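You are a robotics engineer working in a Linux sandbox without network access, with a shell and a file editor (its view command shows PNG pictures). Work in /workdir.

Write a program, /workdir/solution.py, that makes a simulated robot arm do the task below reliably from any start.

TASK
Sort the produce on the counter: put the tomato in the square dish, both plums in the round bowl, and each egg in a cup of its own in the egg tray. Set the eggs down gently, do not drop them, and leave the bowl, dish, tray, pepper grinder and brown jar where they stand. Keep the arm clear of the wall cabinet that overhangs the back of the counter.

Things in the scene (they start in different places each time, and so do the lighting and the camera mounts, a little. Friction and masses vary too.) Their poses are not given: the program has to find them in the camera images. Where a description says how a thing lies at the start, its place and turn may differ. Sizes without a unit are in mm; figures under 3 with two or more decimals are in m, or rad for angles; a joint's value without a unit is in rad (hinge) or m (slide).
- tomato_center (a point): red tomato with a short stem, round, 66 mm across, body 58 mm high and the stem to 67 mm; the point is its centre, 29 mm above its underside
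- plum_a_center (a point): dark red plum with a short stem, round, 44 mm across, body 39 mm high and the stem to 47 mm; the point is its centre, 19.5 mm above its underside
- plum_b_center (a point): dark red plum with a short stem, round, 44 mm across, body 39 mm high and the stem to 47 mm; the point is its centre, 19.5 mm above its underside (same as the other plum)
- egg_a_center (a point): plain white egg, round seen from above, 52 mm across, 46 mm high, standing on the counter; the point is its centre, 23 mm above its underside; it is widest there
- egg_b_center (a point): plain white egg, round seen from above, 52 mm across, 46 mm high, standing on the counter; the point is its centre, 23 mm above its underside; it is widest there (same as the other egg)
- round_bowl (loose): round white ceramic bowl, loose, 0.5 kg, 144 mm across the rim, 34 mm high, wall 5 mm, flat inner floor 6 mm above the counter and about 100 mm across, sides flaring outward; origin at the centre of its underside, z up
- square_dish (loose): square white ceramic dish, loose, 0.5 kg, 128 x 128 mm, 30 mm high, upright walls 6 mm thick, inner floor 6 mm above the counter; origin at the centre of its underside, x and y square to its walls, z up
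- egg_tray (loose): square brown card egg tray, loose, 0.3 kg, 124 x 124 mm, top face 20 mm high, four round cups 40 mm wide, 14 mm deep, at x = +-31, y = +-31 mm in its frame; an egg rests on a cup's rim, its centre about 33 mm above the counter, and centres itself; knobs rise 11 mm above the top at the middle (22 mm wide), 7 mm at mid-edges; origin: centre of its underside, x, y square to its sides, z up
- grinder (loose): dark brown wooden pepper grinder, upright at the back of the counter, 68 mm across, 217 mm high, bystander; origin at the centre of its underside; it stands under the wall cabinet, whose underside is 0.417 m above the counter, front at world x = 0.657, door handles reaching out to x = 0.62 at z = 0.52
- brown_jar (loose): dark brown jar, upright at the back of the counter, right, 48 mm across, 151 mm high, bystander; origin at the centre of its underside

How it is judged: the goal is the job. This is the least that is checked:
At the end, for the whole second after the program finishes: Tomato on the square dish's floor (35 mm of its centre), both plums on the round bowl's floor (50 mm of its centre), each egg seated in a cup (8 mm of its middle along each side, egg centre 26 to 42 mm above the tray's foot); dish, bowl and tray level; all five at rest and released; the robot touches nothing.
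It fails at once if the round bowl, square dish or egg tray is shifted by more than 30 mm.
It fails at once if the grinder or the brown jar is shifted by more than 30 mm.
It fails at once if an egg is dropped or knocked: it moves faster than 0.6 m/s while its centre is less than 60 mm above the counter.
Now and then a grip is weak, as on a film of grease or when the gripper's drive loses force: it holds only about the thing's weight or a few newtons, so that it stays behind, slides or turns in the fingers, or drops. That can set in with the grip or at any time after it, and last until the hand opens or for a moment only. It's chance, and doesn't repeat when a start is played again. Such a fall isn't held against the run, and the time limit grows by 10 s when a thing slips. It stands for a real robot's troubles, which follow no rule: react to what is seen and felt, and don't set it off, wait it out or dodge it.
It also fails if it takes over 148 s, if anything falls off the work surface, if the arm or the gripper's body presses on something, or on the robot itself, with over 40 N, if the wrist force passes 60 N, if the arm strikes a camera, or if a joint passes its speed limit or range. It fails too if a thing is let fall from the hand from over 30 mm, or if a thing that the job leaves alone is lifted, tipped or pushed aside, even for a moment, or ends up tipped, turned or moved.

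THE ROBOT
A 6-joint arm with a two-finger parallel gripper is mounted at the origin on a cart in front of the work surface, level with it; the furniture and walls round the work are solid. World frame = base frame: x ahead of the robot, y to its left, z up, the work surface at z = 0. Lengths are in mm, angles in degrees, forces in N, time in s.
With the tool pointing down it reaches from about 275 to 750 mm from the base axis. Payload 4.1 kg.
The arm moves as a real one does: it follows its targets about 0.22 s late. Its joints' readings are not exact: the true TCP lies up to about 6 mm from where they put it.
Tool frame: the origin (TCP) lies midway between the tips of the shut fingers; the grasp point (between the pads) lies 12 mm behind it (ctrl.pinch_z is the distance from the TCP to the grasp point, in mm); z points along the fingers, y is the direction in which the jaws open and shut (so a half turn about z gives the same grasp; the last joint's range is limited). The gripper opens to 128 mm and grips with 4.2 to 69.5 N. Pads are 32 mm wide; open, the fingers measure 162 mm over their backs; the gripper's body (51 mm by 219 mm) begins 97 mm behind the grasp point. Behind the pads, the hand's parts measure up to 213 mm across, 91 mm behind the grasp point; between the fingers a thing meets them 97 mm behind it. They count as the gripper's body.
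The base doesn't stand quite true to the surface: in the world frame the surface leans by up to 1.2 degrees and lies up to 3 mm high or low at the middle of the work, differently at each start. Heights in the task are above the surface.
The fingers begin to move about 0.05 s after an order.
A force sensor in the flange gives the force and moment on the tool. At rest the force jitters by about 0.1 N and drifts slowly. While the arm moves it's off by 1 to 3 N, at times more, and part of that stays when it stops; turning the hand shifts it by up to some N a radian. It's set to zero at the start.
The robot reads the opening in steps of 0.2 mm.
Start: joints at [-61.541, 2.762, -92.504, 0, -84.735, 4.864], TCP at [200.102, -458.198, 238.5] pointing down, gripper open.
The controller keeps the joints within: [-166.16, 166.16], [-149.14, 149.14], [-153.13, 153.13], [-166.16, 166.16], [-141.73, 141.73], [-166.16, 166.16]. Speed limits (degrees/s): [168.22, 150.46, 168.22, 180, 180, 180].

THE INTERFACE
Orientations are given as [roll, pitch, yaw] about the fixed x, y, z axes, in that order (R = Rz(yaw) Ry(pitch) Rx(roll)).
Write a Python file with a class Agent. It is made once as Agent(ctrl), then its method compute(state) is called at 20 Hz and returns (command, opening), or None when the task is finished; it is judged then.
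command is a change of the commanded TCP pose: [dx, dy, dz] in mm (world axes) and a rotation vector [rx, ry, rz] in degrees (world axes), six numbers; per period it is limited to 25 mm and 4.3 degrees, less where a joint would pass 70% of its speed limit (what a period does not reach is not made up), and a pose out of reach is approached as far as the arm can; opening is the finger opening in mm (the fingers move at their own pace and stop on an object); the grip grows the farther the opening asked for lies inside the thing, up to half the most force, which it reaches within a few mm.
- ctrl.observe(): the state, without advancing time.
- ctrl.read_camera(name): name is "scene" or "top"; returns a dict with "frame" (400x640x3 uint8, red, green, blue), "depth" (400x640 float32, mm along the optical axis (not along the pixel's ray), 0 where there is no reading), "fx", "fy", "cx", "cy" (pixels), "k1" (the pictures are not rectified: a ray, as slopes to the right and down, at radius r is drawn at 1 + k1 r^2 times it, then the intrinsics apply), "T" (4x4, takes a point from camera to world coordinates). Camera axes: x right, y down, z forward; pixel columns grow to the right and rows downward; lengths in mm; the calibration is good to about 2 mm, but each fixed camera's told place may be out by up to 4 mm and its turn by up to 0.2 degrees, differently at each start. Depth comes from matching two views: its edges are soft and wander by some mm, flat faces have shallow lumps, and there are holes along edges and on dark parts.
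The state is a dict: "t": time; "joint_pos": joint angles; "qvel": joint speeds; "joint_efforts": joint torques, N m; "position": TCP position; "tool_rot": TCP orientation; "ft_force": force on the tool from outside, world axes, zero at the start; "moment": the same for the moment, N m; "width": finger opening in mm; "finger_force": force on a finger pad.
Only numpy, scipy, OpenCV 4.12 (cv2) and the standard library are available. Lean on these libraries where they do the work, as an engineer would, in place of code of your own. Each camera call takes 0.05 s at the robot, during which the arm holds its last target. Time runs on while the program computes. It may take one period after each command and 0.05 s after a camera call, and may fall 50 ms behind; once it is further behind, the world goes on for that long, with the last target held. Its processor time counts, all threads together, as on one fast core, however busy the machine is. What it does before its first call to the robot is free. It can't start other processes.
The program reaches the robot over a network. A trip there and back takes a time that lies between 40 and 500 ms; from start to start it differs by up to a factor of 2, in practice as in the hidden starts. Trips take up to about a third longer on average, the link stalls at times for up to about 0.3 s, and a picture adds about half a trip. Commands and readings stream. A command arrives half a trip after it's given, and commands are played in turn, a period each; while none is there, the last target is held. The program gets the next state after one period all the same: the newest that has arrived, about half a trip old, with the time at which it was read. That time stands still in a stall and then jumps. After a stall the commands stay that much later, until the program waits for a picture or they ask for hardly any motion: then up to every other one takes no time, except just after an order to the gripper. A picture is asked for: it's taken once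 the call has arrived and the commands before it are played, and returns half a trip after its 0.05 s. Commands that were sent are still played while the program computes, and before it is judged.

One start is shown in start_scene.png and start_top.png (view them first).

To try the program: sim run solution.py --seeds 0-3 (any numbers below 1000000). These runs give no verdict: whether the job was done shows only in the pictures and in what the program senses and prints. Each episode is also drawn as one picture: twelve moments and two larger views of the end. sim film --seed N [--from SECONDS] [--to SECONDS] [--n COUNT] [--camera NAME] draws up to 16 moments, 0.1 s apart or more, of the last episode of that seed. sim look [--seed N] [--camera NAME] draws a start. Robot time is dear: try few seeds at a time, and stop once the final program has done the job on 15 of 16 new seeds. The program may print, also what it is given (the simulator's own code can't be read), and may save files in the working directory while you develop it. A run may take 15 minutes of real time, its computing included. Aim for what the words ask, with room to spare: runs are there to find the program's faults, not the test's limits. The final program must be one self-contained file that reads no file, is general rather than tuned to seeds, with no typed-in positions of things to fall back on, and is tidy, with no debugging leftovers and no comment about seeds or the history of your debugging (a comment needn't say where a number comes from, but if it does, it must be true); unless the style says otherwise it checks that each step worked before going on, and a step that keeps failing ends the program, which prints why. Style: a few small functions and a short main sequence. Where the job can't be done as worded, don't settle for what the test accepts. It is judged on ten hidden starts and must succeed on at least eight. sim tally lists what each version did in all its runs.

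View /workdir/start_scene.png

View /workdir/start_top.png

```bash
cd /workdir; ls -la; sim --help; sim run --help; nproc; python3 -V
```

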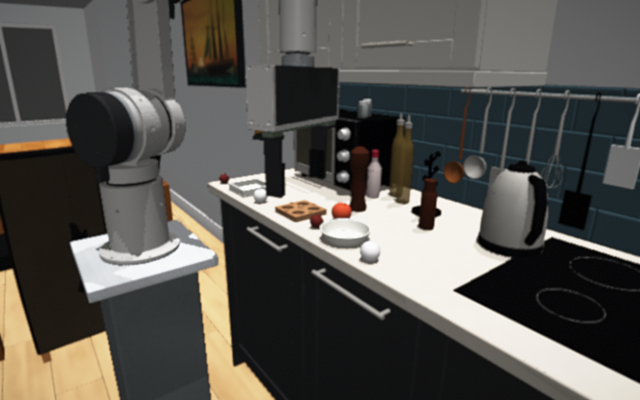

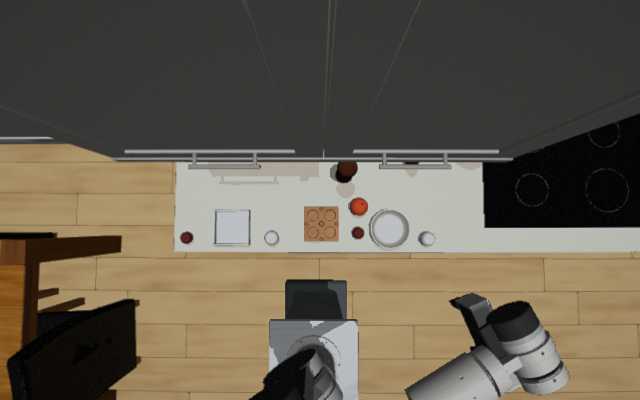

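```text
total 636
drwxr-xr-x  3 agent agent   4096 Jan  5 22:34 .
drwxr-xr-x 23 root  root    4096 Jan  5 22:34 ..
drwxr-xr-x  2 agent agent   4096 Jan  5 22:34 pics
-rw-r--r--  1 agent agent 310428 Jan  1  1970 start_scene.png
-rw-r--r--  1 agent agent 325728 Jan  1  1970 start_top.png
usage: sim [-h] {run,look,film,tally} ...

positional arguments:
  {run,look,film,tally}

options:
  -h, --help            show this help message and exit
usage: sim run [-h] [--seeds SEEDS] [--film] program

positional arguments:
  program

options:
  -h, --help     show this help message and exit
  --seeds SEEDS
  --film
4
Python 3.13.15
```

```bash
cd /workdir; mkdir -p data; cat > cap.py <<'E'
import numpy as np, pickle, time, os
class Agent:
    def __init__(s, c): s.c=c
    def compute(s, st):
        print(st, s.c.pinch_z, [a for a in dir(s.c) if not a.startswith('_')])
        d={'top':[], 'scene':[]}
        for n in ['top']*4+['scene']*2:
            d[n].append(s.c.read_camera(n)); print(s.c.observe()['t'])
        for n in d: print({k:v for k,v in d[n][0].items() if k not in('frame','depth')})
        pickle.dump(d,open('data/%d.pkl'%int(abs(d['top'][0]['T'][1,3])*1000),'wb'))
E
time sim run cap.py --seeds 0-7 > cap.log; head -70 cap.log; ls data pics; sim look --help; sim film --help
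```

```text
seed 0: ran (2.33 s)
  peaks (forces smoothed over 0.04 s; joint_speed as a share of its limit): {'wrist_N': 0.04, 'joint_speed': 0.0}
  printed:
    {'t': 0.0, 'joint_pos': array([-6.15412710e+01,  2.78268914e+00, -9.25046830e+01,  4.85440123e-03,
           -8.47372066e+01,  4.86411713e+00]), 'qvel': array([ 0.11275474, -0.071289  , -0.22399589, -0.10375075, -0.1581117 ,
            0.00432127]), 'joint_efforts': array([-2.09930348e-01, -3.20423676e+01,  3.21712250e+01, -1.45056423e+00,
            2.71721965e-02,  1.40537030e-02]), 'position': array([ 200.10813116, -458.13602712,  238.30681601]), 'tool_rot': array([-1.79997268e+02,  2.49001715e-02, -6.64058338e+01]), 'ft_force': array([0., 0., 0.]), 'moment': array([-3.46508573e-05, -4.87548632e-04,  2.94923238e-04]), 'finger_force': 0.0, 'width': 128.526} 11.5 ['IKError', 'observe', 'pinch_z', 'read_camera']
    0.1333
    0.2667
    0.4583
    0.625
    0.8083
    0.9917
    {'fx': 378.9239959364093, 'fy': 378.9239959364093, 'cx': 316.47175072708, 'cy': 196.78272807708814, 'k1': -0.022429676617536202, 'T': array([[ 4.10202644e-03, -9.97522053e-01,  7.02348017e-02,
             5.07474784e+02],
           [-9.99947990e-01, -3.43588123e-03,  9.60272934e-03,
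            -1.08968171e+01],
           [-9.33761584e-03, -7.02705394e-02, -9.97484266e-01,
             1.36463391e+03],
           [ 0.00000000e+00,  0.00000000e+00,  0.00000000e+00,
             1.00000000e+00]])}
    {'fx': 390.63040300351577, 'fy': 390.63040300351577, 'cx': 315.907292512926, 'cy': 196.33511534138407, 'k1': -0.028377474644496994, 'T': array([[ 7.81802047e-01, -2.04674866e-01,  5.88976874e-01,
            -2.03348241e+02],
           [-6.22424360e-01, -2.00032226e-01,  7.56686874e-01,
            -1.03054553e+03],
           [-3.70604294e-02, -9.58172901e-01, -2.83780226e-01,
             4.28777122e+02],
           [ 0.00000000e+00,  0.00000000e+00,  0.00000000e+00,
             1.00000000e+00]])}
seed 1: ran (2.23 s)
  peaks (forces smoothed over 0.04 s; joint_speed as a share of its limit): {'wrist_N': 0.04, 'joint_speed': 0.0}
  printed:
    {'t': 0.0, 'joint_pos': array([-6.15418064e+01,  2.78290063e+00, -9.25048699e+01,  4.17405531e-03,
           -8.47371211e+01,  4.86447745e+00]), 'qvel': array([-0.03725566,  0.04574816, -0.18594707, -0.00826478,  0.25585955,
            0.19982278]), 'joint_efforts': array([  0.47696181, -32.2199208 ,  32.16400507,  -1.35314632,
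             0.05327967,   0.03275   ]), 'position': array([ 200.0991931 , -458.13919614,  238.30411732]), 'tool_rot': array([-1.79997969e+02,  2.51544219e-02, -6.64066671e+01]), 'ft_force': array([0., 0., 0.]), 'moment': array([0.00565097, 0.00376709, 0.00212935]), 'finger_force': 0.0, 'width': 128.526} 11.5 ['IKError', 'observe', 'pinch_z', 'read_camera']
    0.1167
    0.275
    0.425
    0.575
    0.7417
    0.8917
    {'fx': 378.9239959364093, 'fy': 378.9239959364093, 'cx': 316.47175072708, 'cy': 196.78272807708814, 'k1': -0.022429676617536202, 'T': array([[-1.92445820e-02, -9.99385974e-01,  2.92800537e-02,
             5.31765232e+02],
           [-9.99779114e-01,  1.89881901e-02, -9.00955550e-03,
            -5.66298036e+00],
           [ 8.44804817e-03, -2.94469712e-02, -9.99530643e-01,
             1.35993297e+03],
           [ 0.00000000e+00,  0.00000000e+00,  0.00000000e+00,
             1.00000000e+00]])}
    {'fx': 390.63040300351577, 'fy': 390.63040300351577, 'cx': 315.907292512926, 'cy': 196.33511534138407, 'k1': -0.028377474644496994, 'T': array([[ 7.82318739e-01, -2.01594984e-01,  5.89352910e-01,
            -1.80760908e+02],
           [-6.22689176e-01, -2.29805927e-01,  7.47962183e-01,
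            -1.00742046e+03],
           [-1.53486325e-02, -9.52128509e-01, -3.05312497e-01,
             4.55485775e+02],
           [ 0.00000000e+00,  0.00000000e+00,  0.00000000e+00,
             1.00000000e+00]])}
seed 2: ran (2.28 s)
  peaks (forces smoothed over 0.04 s; joint_speed as a share of its limit): {'wrist_N': 0.03, 'joint_speed': 0.0}
  printed:
    {'t': 0.0, 'joint_pos': array([-6.15408027e+01,  2.78280270e+00, -9.25047936e+01,  4.96643911e-03,
           -8.47373256e+01,  4.86459753e+00]), 'qvel': array([-0.08812986, -0.08780206,  0.16776037,  0.08030526,  0.12946265,
           -0.19015672]), 'joint_efforts': array([-3.67318423e-01, -3.20935735e+01,  3.21727169e+01, -1.47266156e+00,
            3.28729789e-02, -2.53079445e-02]), 'position': array([ 200.11167638, -458.13239502,  238.30478567]), 'tool_rot': array([-1.79997186e+02,  2.52514639e-02, -6.64058562e+01]), 'ft_force': array([0., 0., 0.]), 'moment': array([-8.67487376e-05,  8.20961882e-04,  6.19081980e-04]), 'finger_force': 0.0, 'width': 128.526} 11.5 ['IKError', 'observe', 'pinch_z', 'read_camera']
    0.2167
    0.3583
    0.5083
    0.6583
    0.8
data:
10896.pkl
19184.pkl
22209.pkl
31916.pkl
32156.pkl
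32939.pkl
3863.pkl
5662.pkl

pics:
usage: sim look [-h] [--seed SEED] [--camera CAMERA]

options:
  -h, --help       show this help message and exit
  --seed SEED
  --camera CAMERA
usage: sim film [-h] [--seed SEED] [--from START] [--to STOP] [--n N]
                [--camera CAMERA]

options:
  -h, --help       show this help message and exit
  --seed SEED
  --from START
  --to STOP
  --n N
  --camera CAMERA

real	0m27.816s
user	0m0.044s
sys	0m0.012s
```

```bash
cd /workdir; i=0; for f in $(ls -tr data/*.pkl); do mv $f data/s$i.pkl; i=$((i+1)); done; grep -E "^seed|^    [0-9]" cap.log | tr '\n' ' '
cat > v.py <<'E'
import pickle,numpy as np,cv2
def cloud(c,d=None):
    d=c['depth'] if d is None else d
    v,u=np.mgrid[:400,:640]; x=(u-c['cx'])/c['fx']; y=(v-c['cy'])/c['fy']; a,b=x,y
    for _ in range(5):
        s=1+c['k1']*(a*a+b*b); a,b=x/s,y/s
    return (np.stack([a,b,a*0+1],-1)*d[...,None])@c['T'][:3,:3].T+c['T'][:3,3]
if __name__=='__main__':
  R=[];D=[];S=[]
  for i in range(8):
    d=pickle.load(open(f'data/s{i}.pkl','rb')); c=d['top'][0]
    P=cloud(c); sl=np.s_[140:270,130:510]
    R.append(cv2.resize(c['frame'][sl][...,::-1],None,fx=2.6,fy=2.6,interpolation=cv2.INTER_CUBIC))
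    h=cv2.applyColorMap(np.clip((P[...,2]+15)*3,0,255).astype('uint8'),cv2.COLORMAP_TURBO); h[c['depth']==0]=0
    D.append(cv2.resize(h[sl],None,fx=2.6,fy=2.6,interpolation=0)); S.append(d['scene'][0]['frame'][100:330,150:550,::-1])
  for n,L in(('r',R),('d',D),('s',S)): cv2.imwrite(n+'.png',np.hstack([np.vstack(L[:4]),np.vstack(L[4:])]))
E
python3 v.py
```

View /workdir/r.png

View /workdir/d.png

View /workdir/s.png

```text
seed 0: ran (2.33 s)     0.1333     0.2667     0.4583     0.625     0.8083     0.9917 seed 1: ran (2.23 s)     0.1167     0.275     0.425     0.575     0.7417     0.8917 seed 2: ran (2.28 s)     0.2167     0.3583     0.5083     0.6583     0.8     0.95 seed 3: ran (2.53 s)     0.15     0.35     0.55     0.7417     0.975     1.1833 seed 4: ran (2.78 s)     0.1833     0.4     0.6417     0.875     1.1167     1.4 seed 5: ran (2.58 s)     0.1167     0.4833     0.6667     0.8667     1.0583     1.2333 seed 6: ran (2.7 s)     0.1667     0.3833     0.5833     0.8     0.95     1.3417 seed 7: ran (2.54 s)     0.1417     0.3667     0.5833     0.7833     0.9833     1.1917
```

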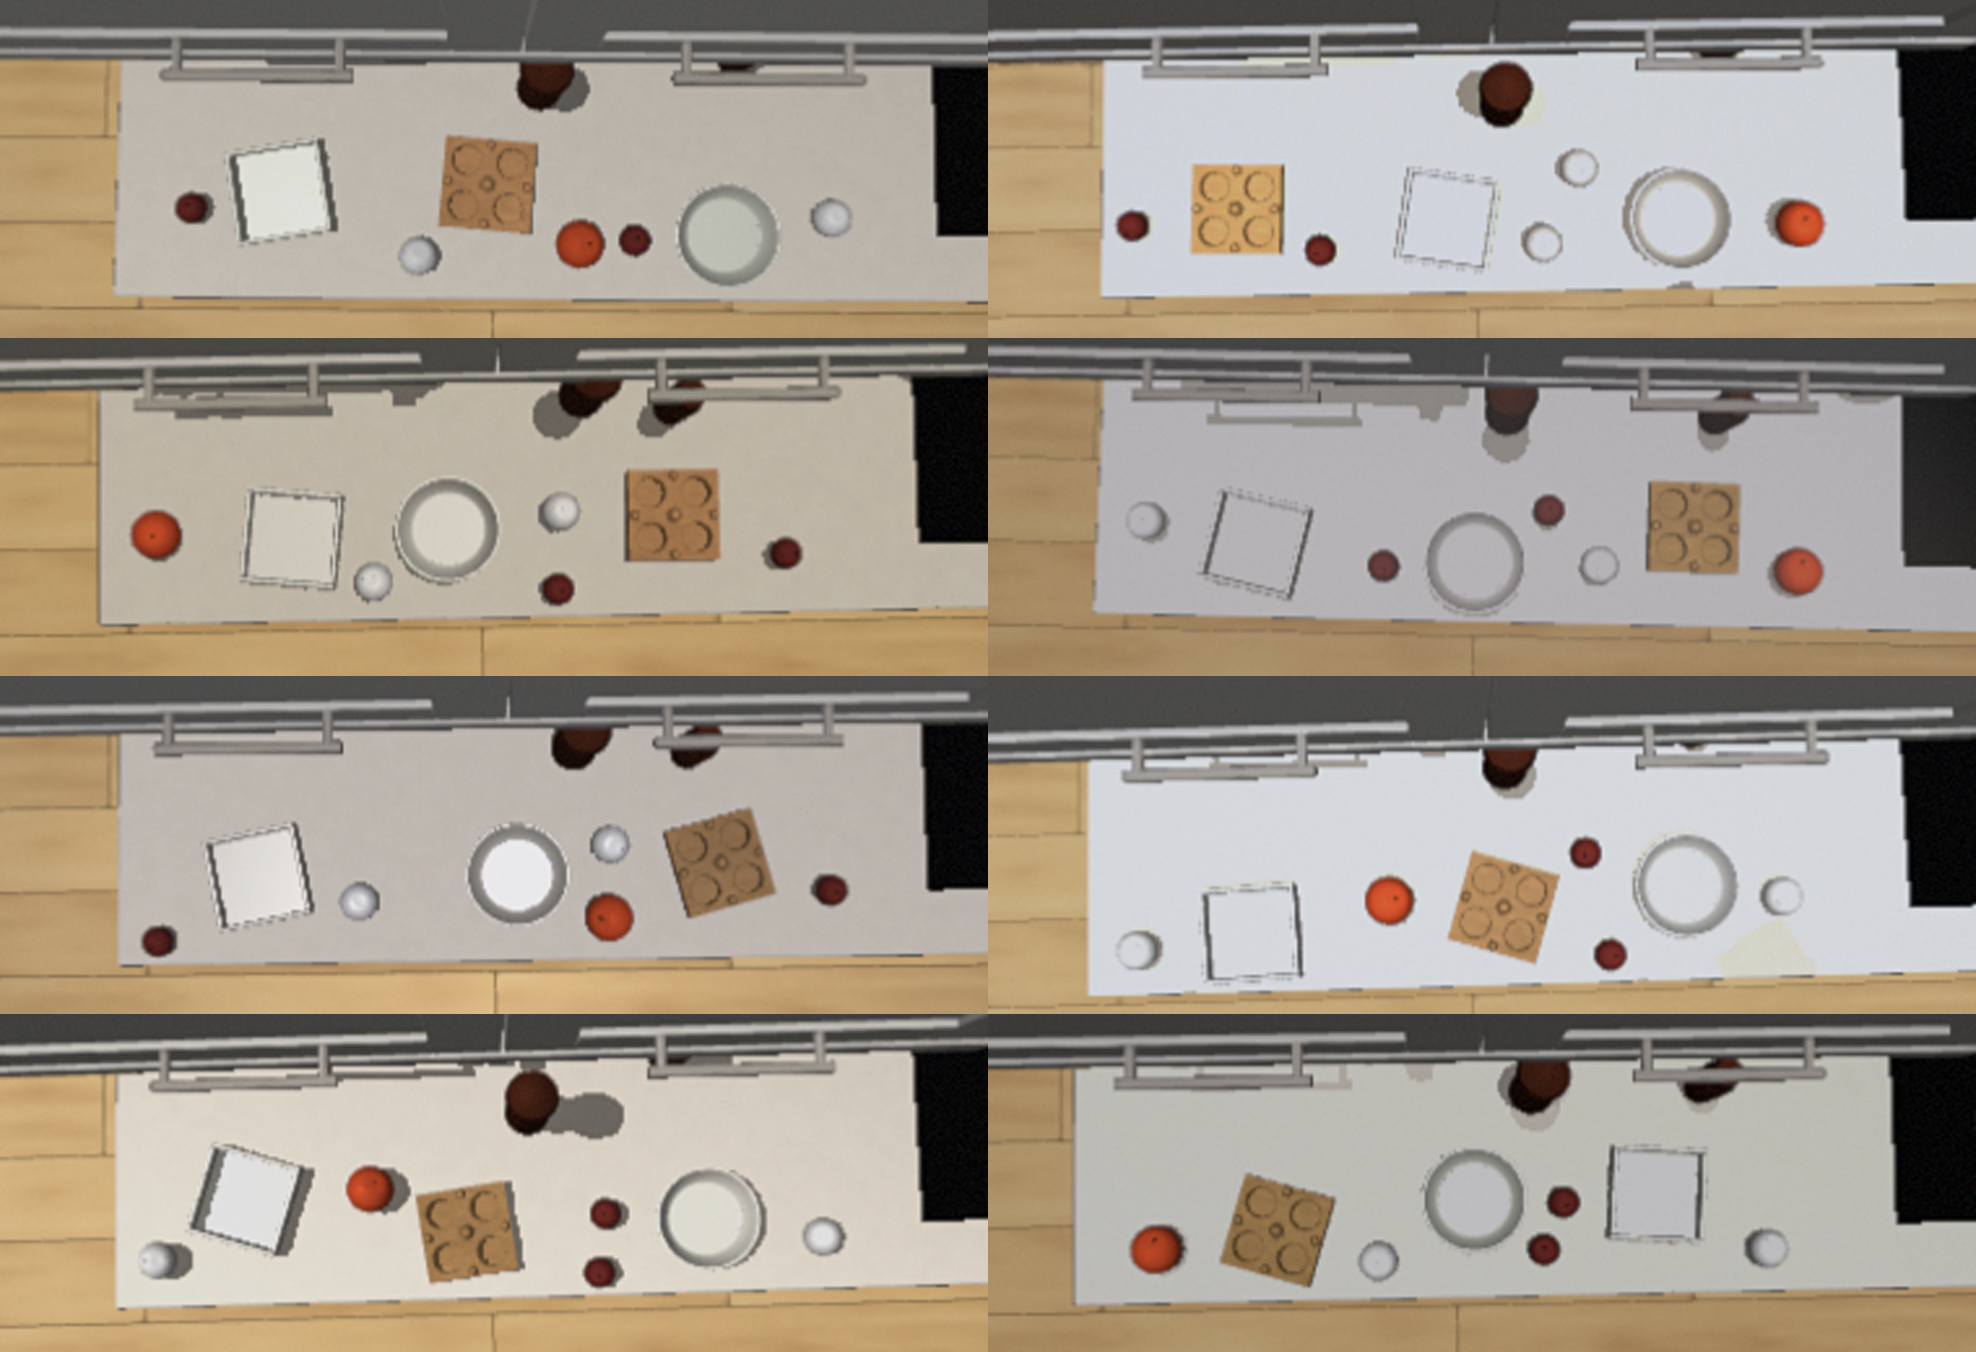

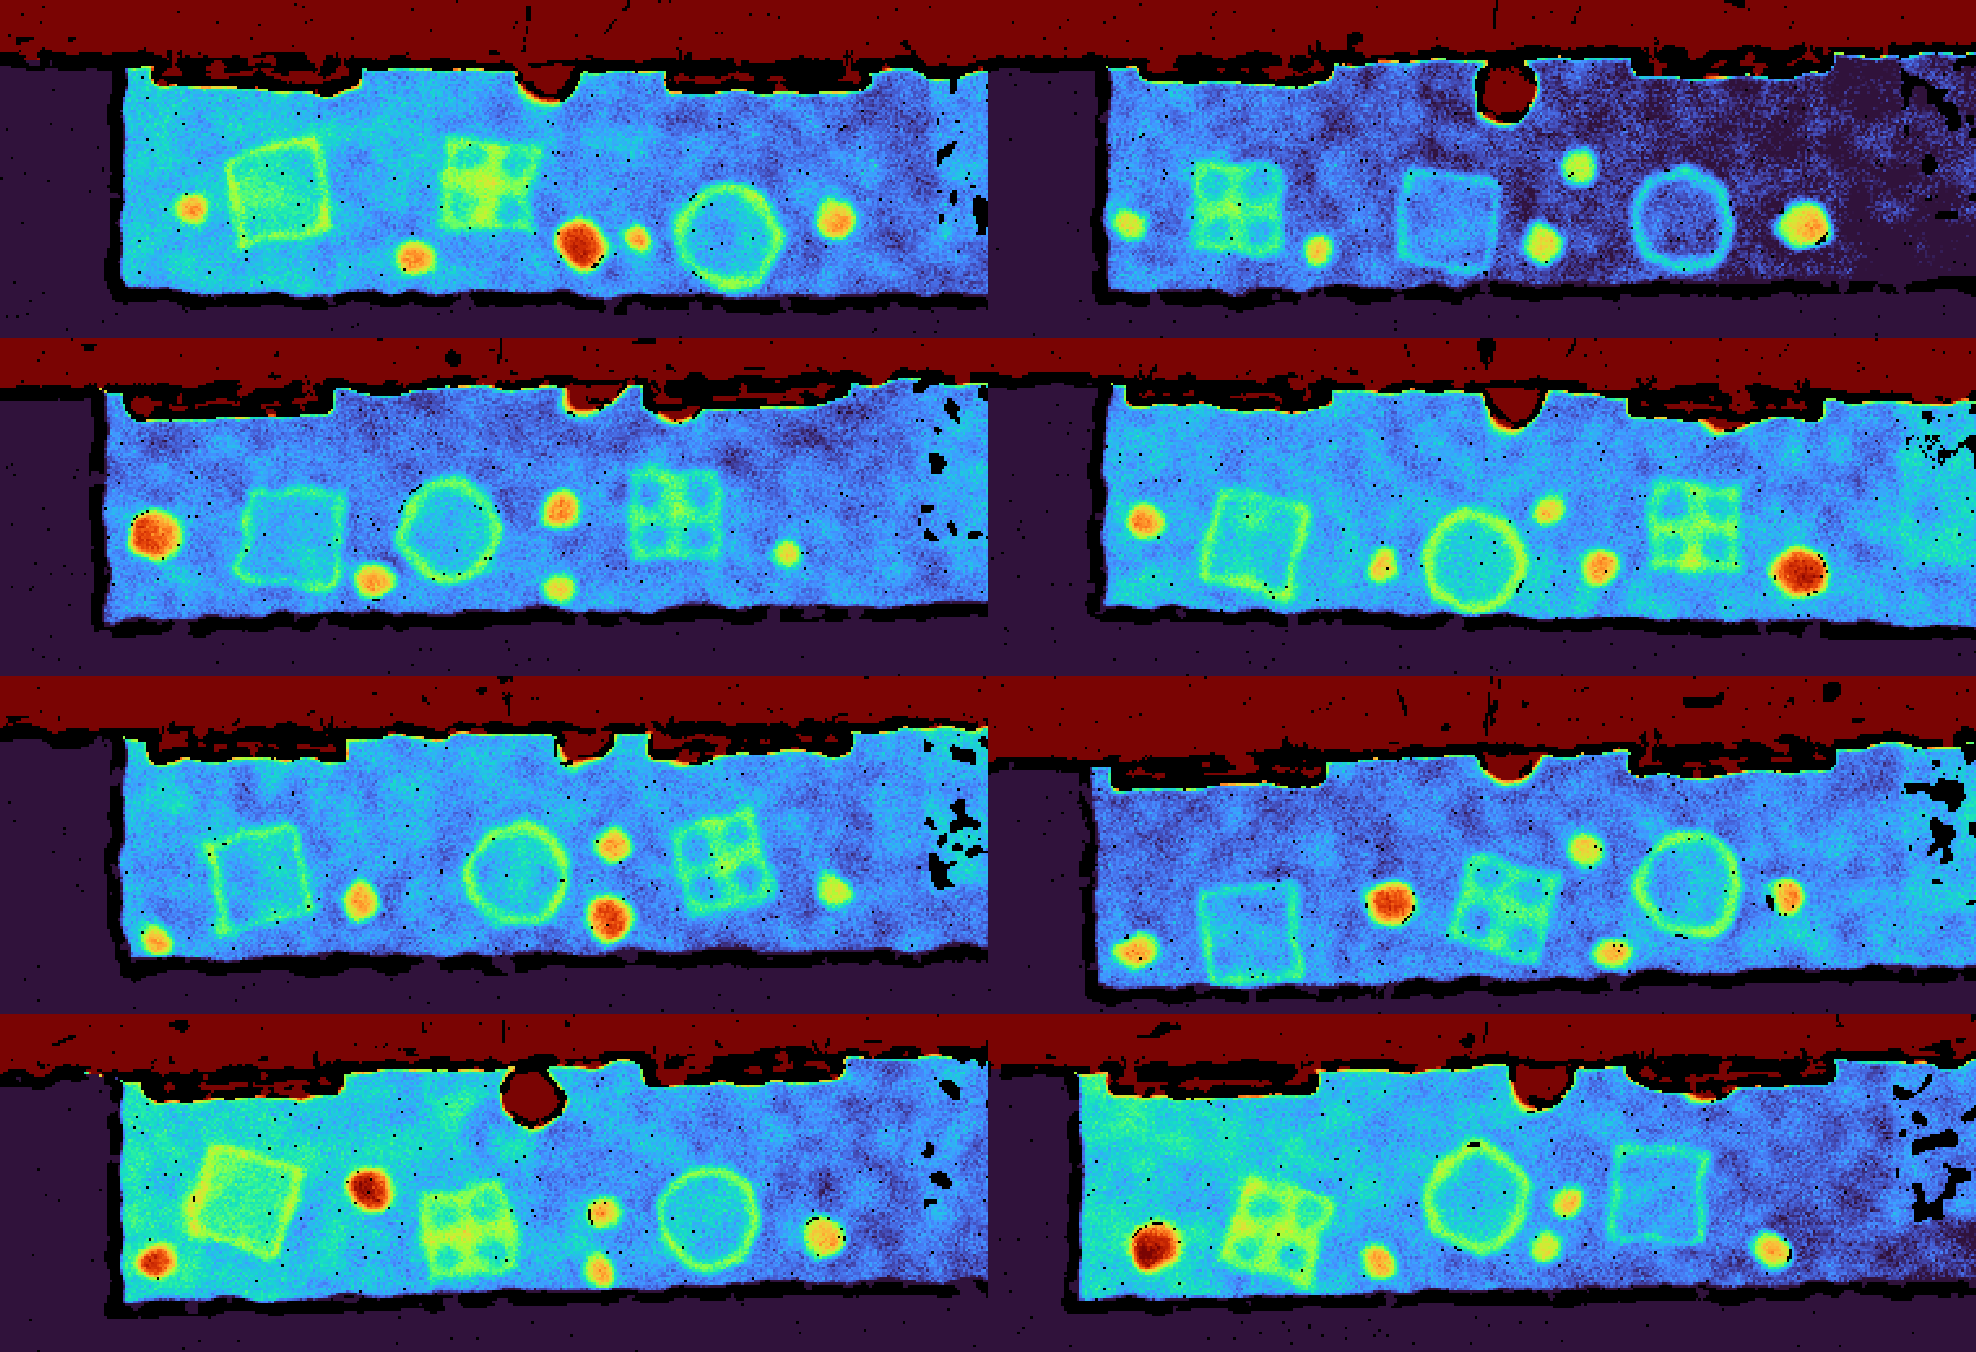

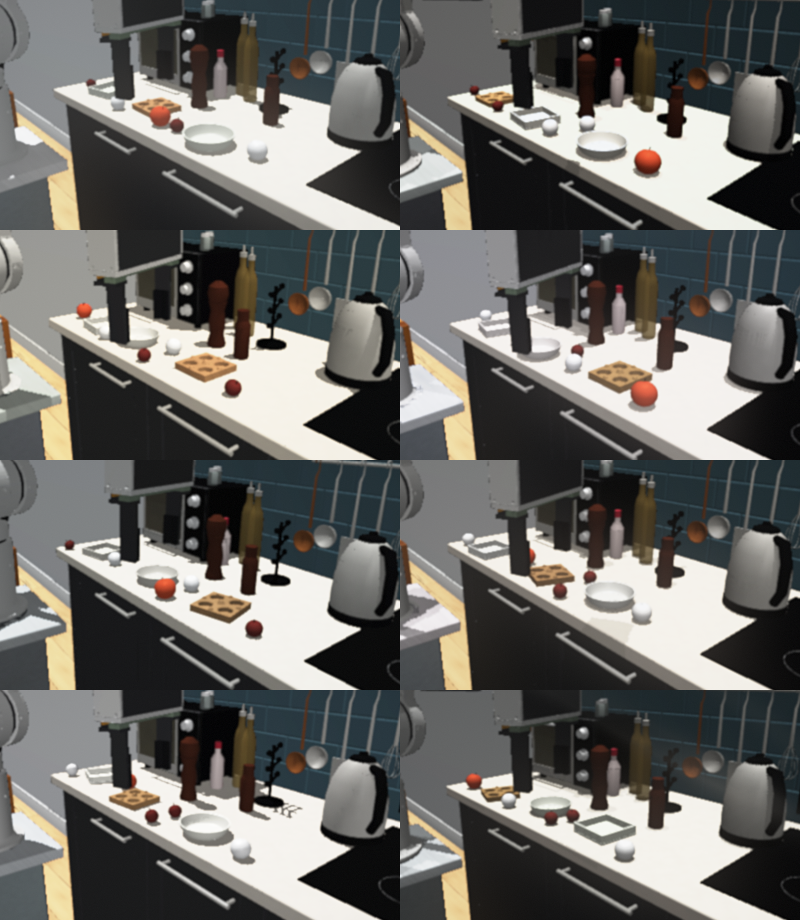

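```bash
cd /workdir; cat > v2.py <<'E'
from v import *
import matplotlib; matplotlib.use('Agg'); import matplotlib.pyplot as plt
E
python3 v2.py; cat > v2.py <<'E'
from v import *
from scipy.spatial.transform import Rotation as Ro
d=pickle.load(open('data/s2.pkl','rb')); L=[]
for dep in [c['depth'] for c in d['top'][:2]]+[np.median([c['depth'] for c in d['top']],0)]:
    P=cloud(d['top'][0],dep);h=cv2.applyColorMap(np.clip((P[...,2]+15)*3,0,255).astype('uint8'),cv2.COLORMAP_TURBO)
    L.append(cv2.resize(h[170:255,160:460],None,fx=4,fy=4,interpolation=0))
im=np.zeros((600,1200,3),'uint8'); tall=np.zeros((500,1200,3),'uint8')
R=Ro.from_euler('xyz',[180,0,-66.4],degrees=True).as_matrix()
for i in range(8):
  d=pickle.load(open(f'data/s{i}.pkl','rb'))
  for n,col in(('scene',(255,255,255)),('top',(0,255,0))):
    c=d[n][0];W=cloud(c)[c['depth']>0];P=(W-[200.1,-458.1,238.3])@R
    P=P[(abs(P[:,:2])<290).all(1)&(P[:,2]<20)&(P[:,2]>-570)].astype(int)
    im[P[:,2]+575,P[:,0]+300]=col; im[P[:,2]+575,P[:,1]+900]=col
    W=W[(W[:,2]>70)&(W[:,2]<400)&(W[:,0]>0)&(W[:,0]<990)&(abs(W[:,1])<1190)]
    tall[499-(W[:,0]/2).astype(int),600-(W[:,1]/2).astype(int)]=col
  P=cloud(d['top'][0]);m=(abs(P[...,2])<20)&(P[...,0]>250); print(np.percentile(P[m],[.3,99.7],axis=0).round().tolist())
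tall[499-np.arange(0,500,50)]=(0,0,255)
cv2.imwrite('d.png',np.vstack(L));cv2.imwrite('r.png',np.vstack([im,tall]))
E
python3 v2.py
```

View /workdir/d.png

View /workdir/r.png

```text
[[403.0, -1179.0, -17.0], [824.0, 503.0, 20.0]]
[[397.0, -1208.0, -16.0], [819.0, 506.0, 19.0]]
[[402.0, -1196.0, -16.0], [824.0, 498.0, 19.0]]
[[404.0, -1215.0, -17.0], [866.0, 501.0, 20.0]]
[[403.0, -1211.0, -20.0], [845.0, 506.0, 19.0]]
[[402.0, -1212.0, -14.0], [865.0, 501.0, 19.0]]
[[394.0, -1213.0, -15.0], [816.0, 501.0, 19.0]]
[[404.0, -1238.0, -20.0], [828.0, 501.0, 19.0]]
Traceback (most recent call last):
  File "/workdir/v2.py", line 2, in <module>
    import matplotlib; matplotlib.use('Agg'); import matplotlib.pyplot as plt
    ^^^^^^^^^^^^^^^^^
ModuleNotFoundError: No module named 'matplotlib'
```

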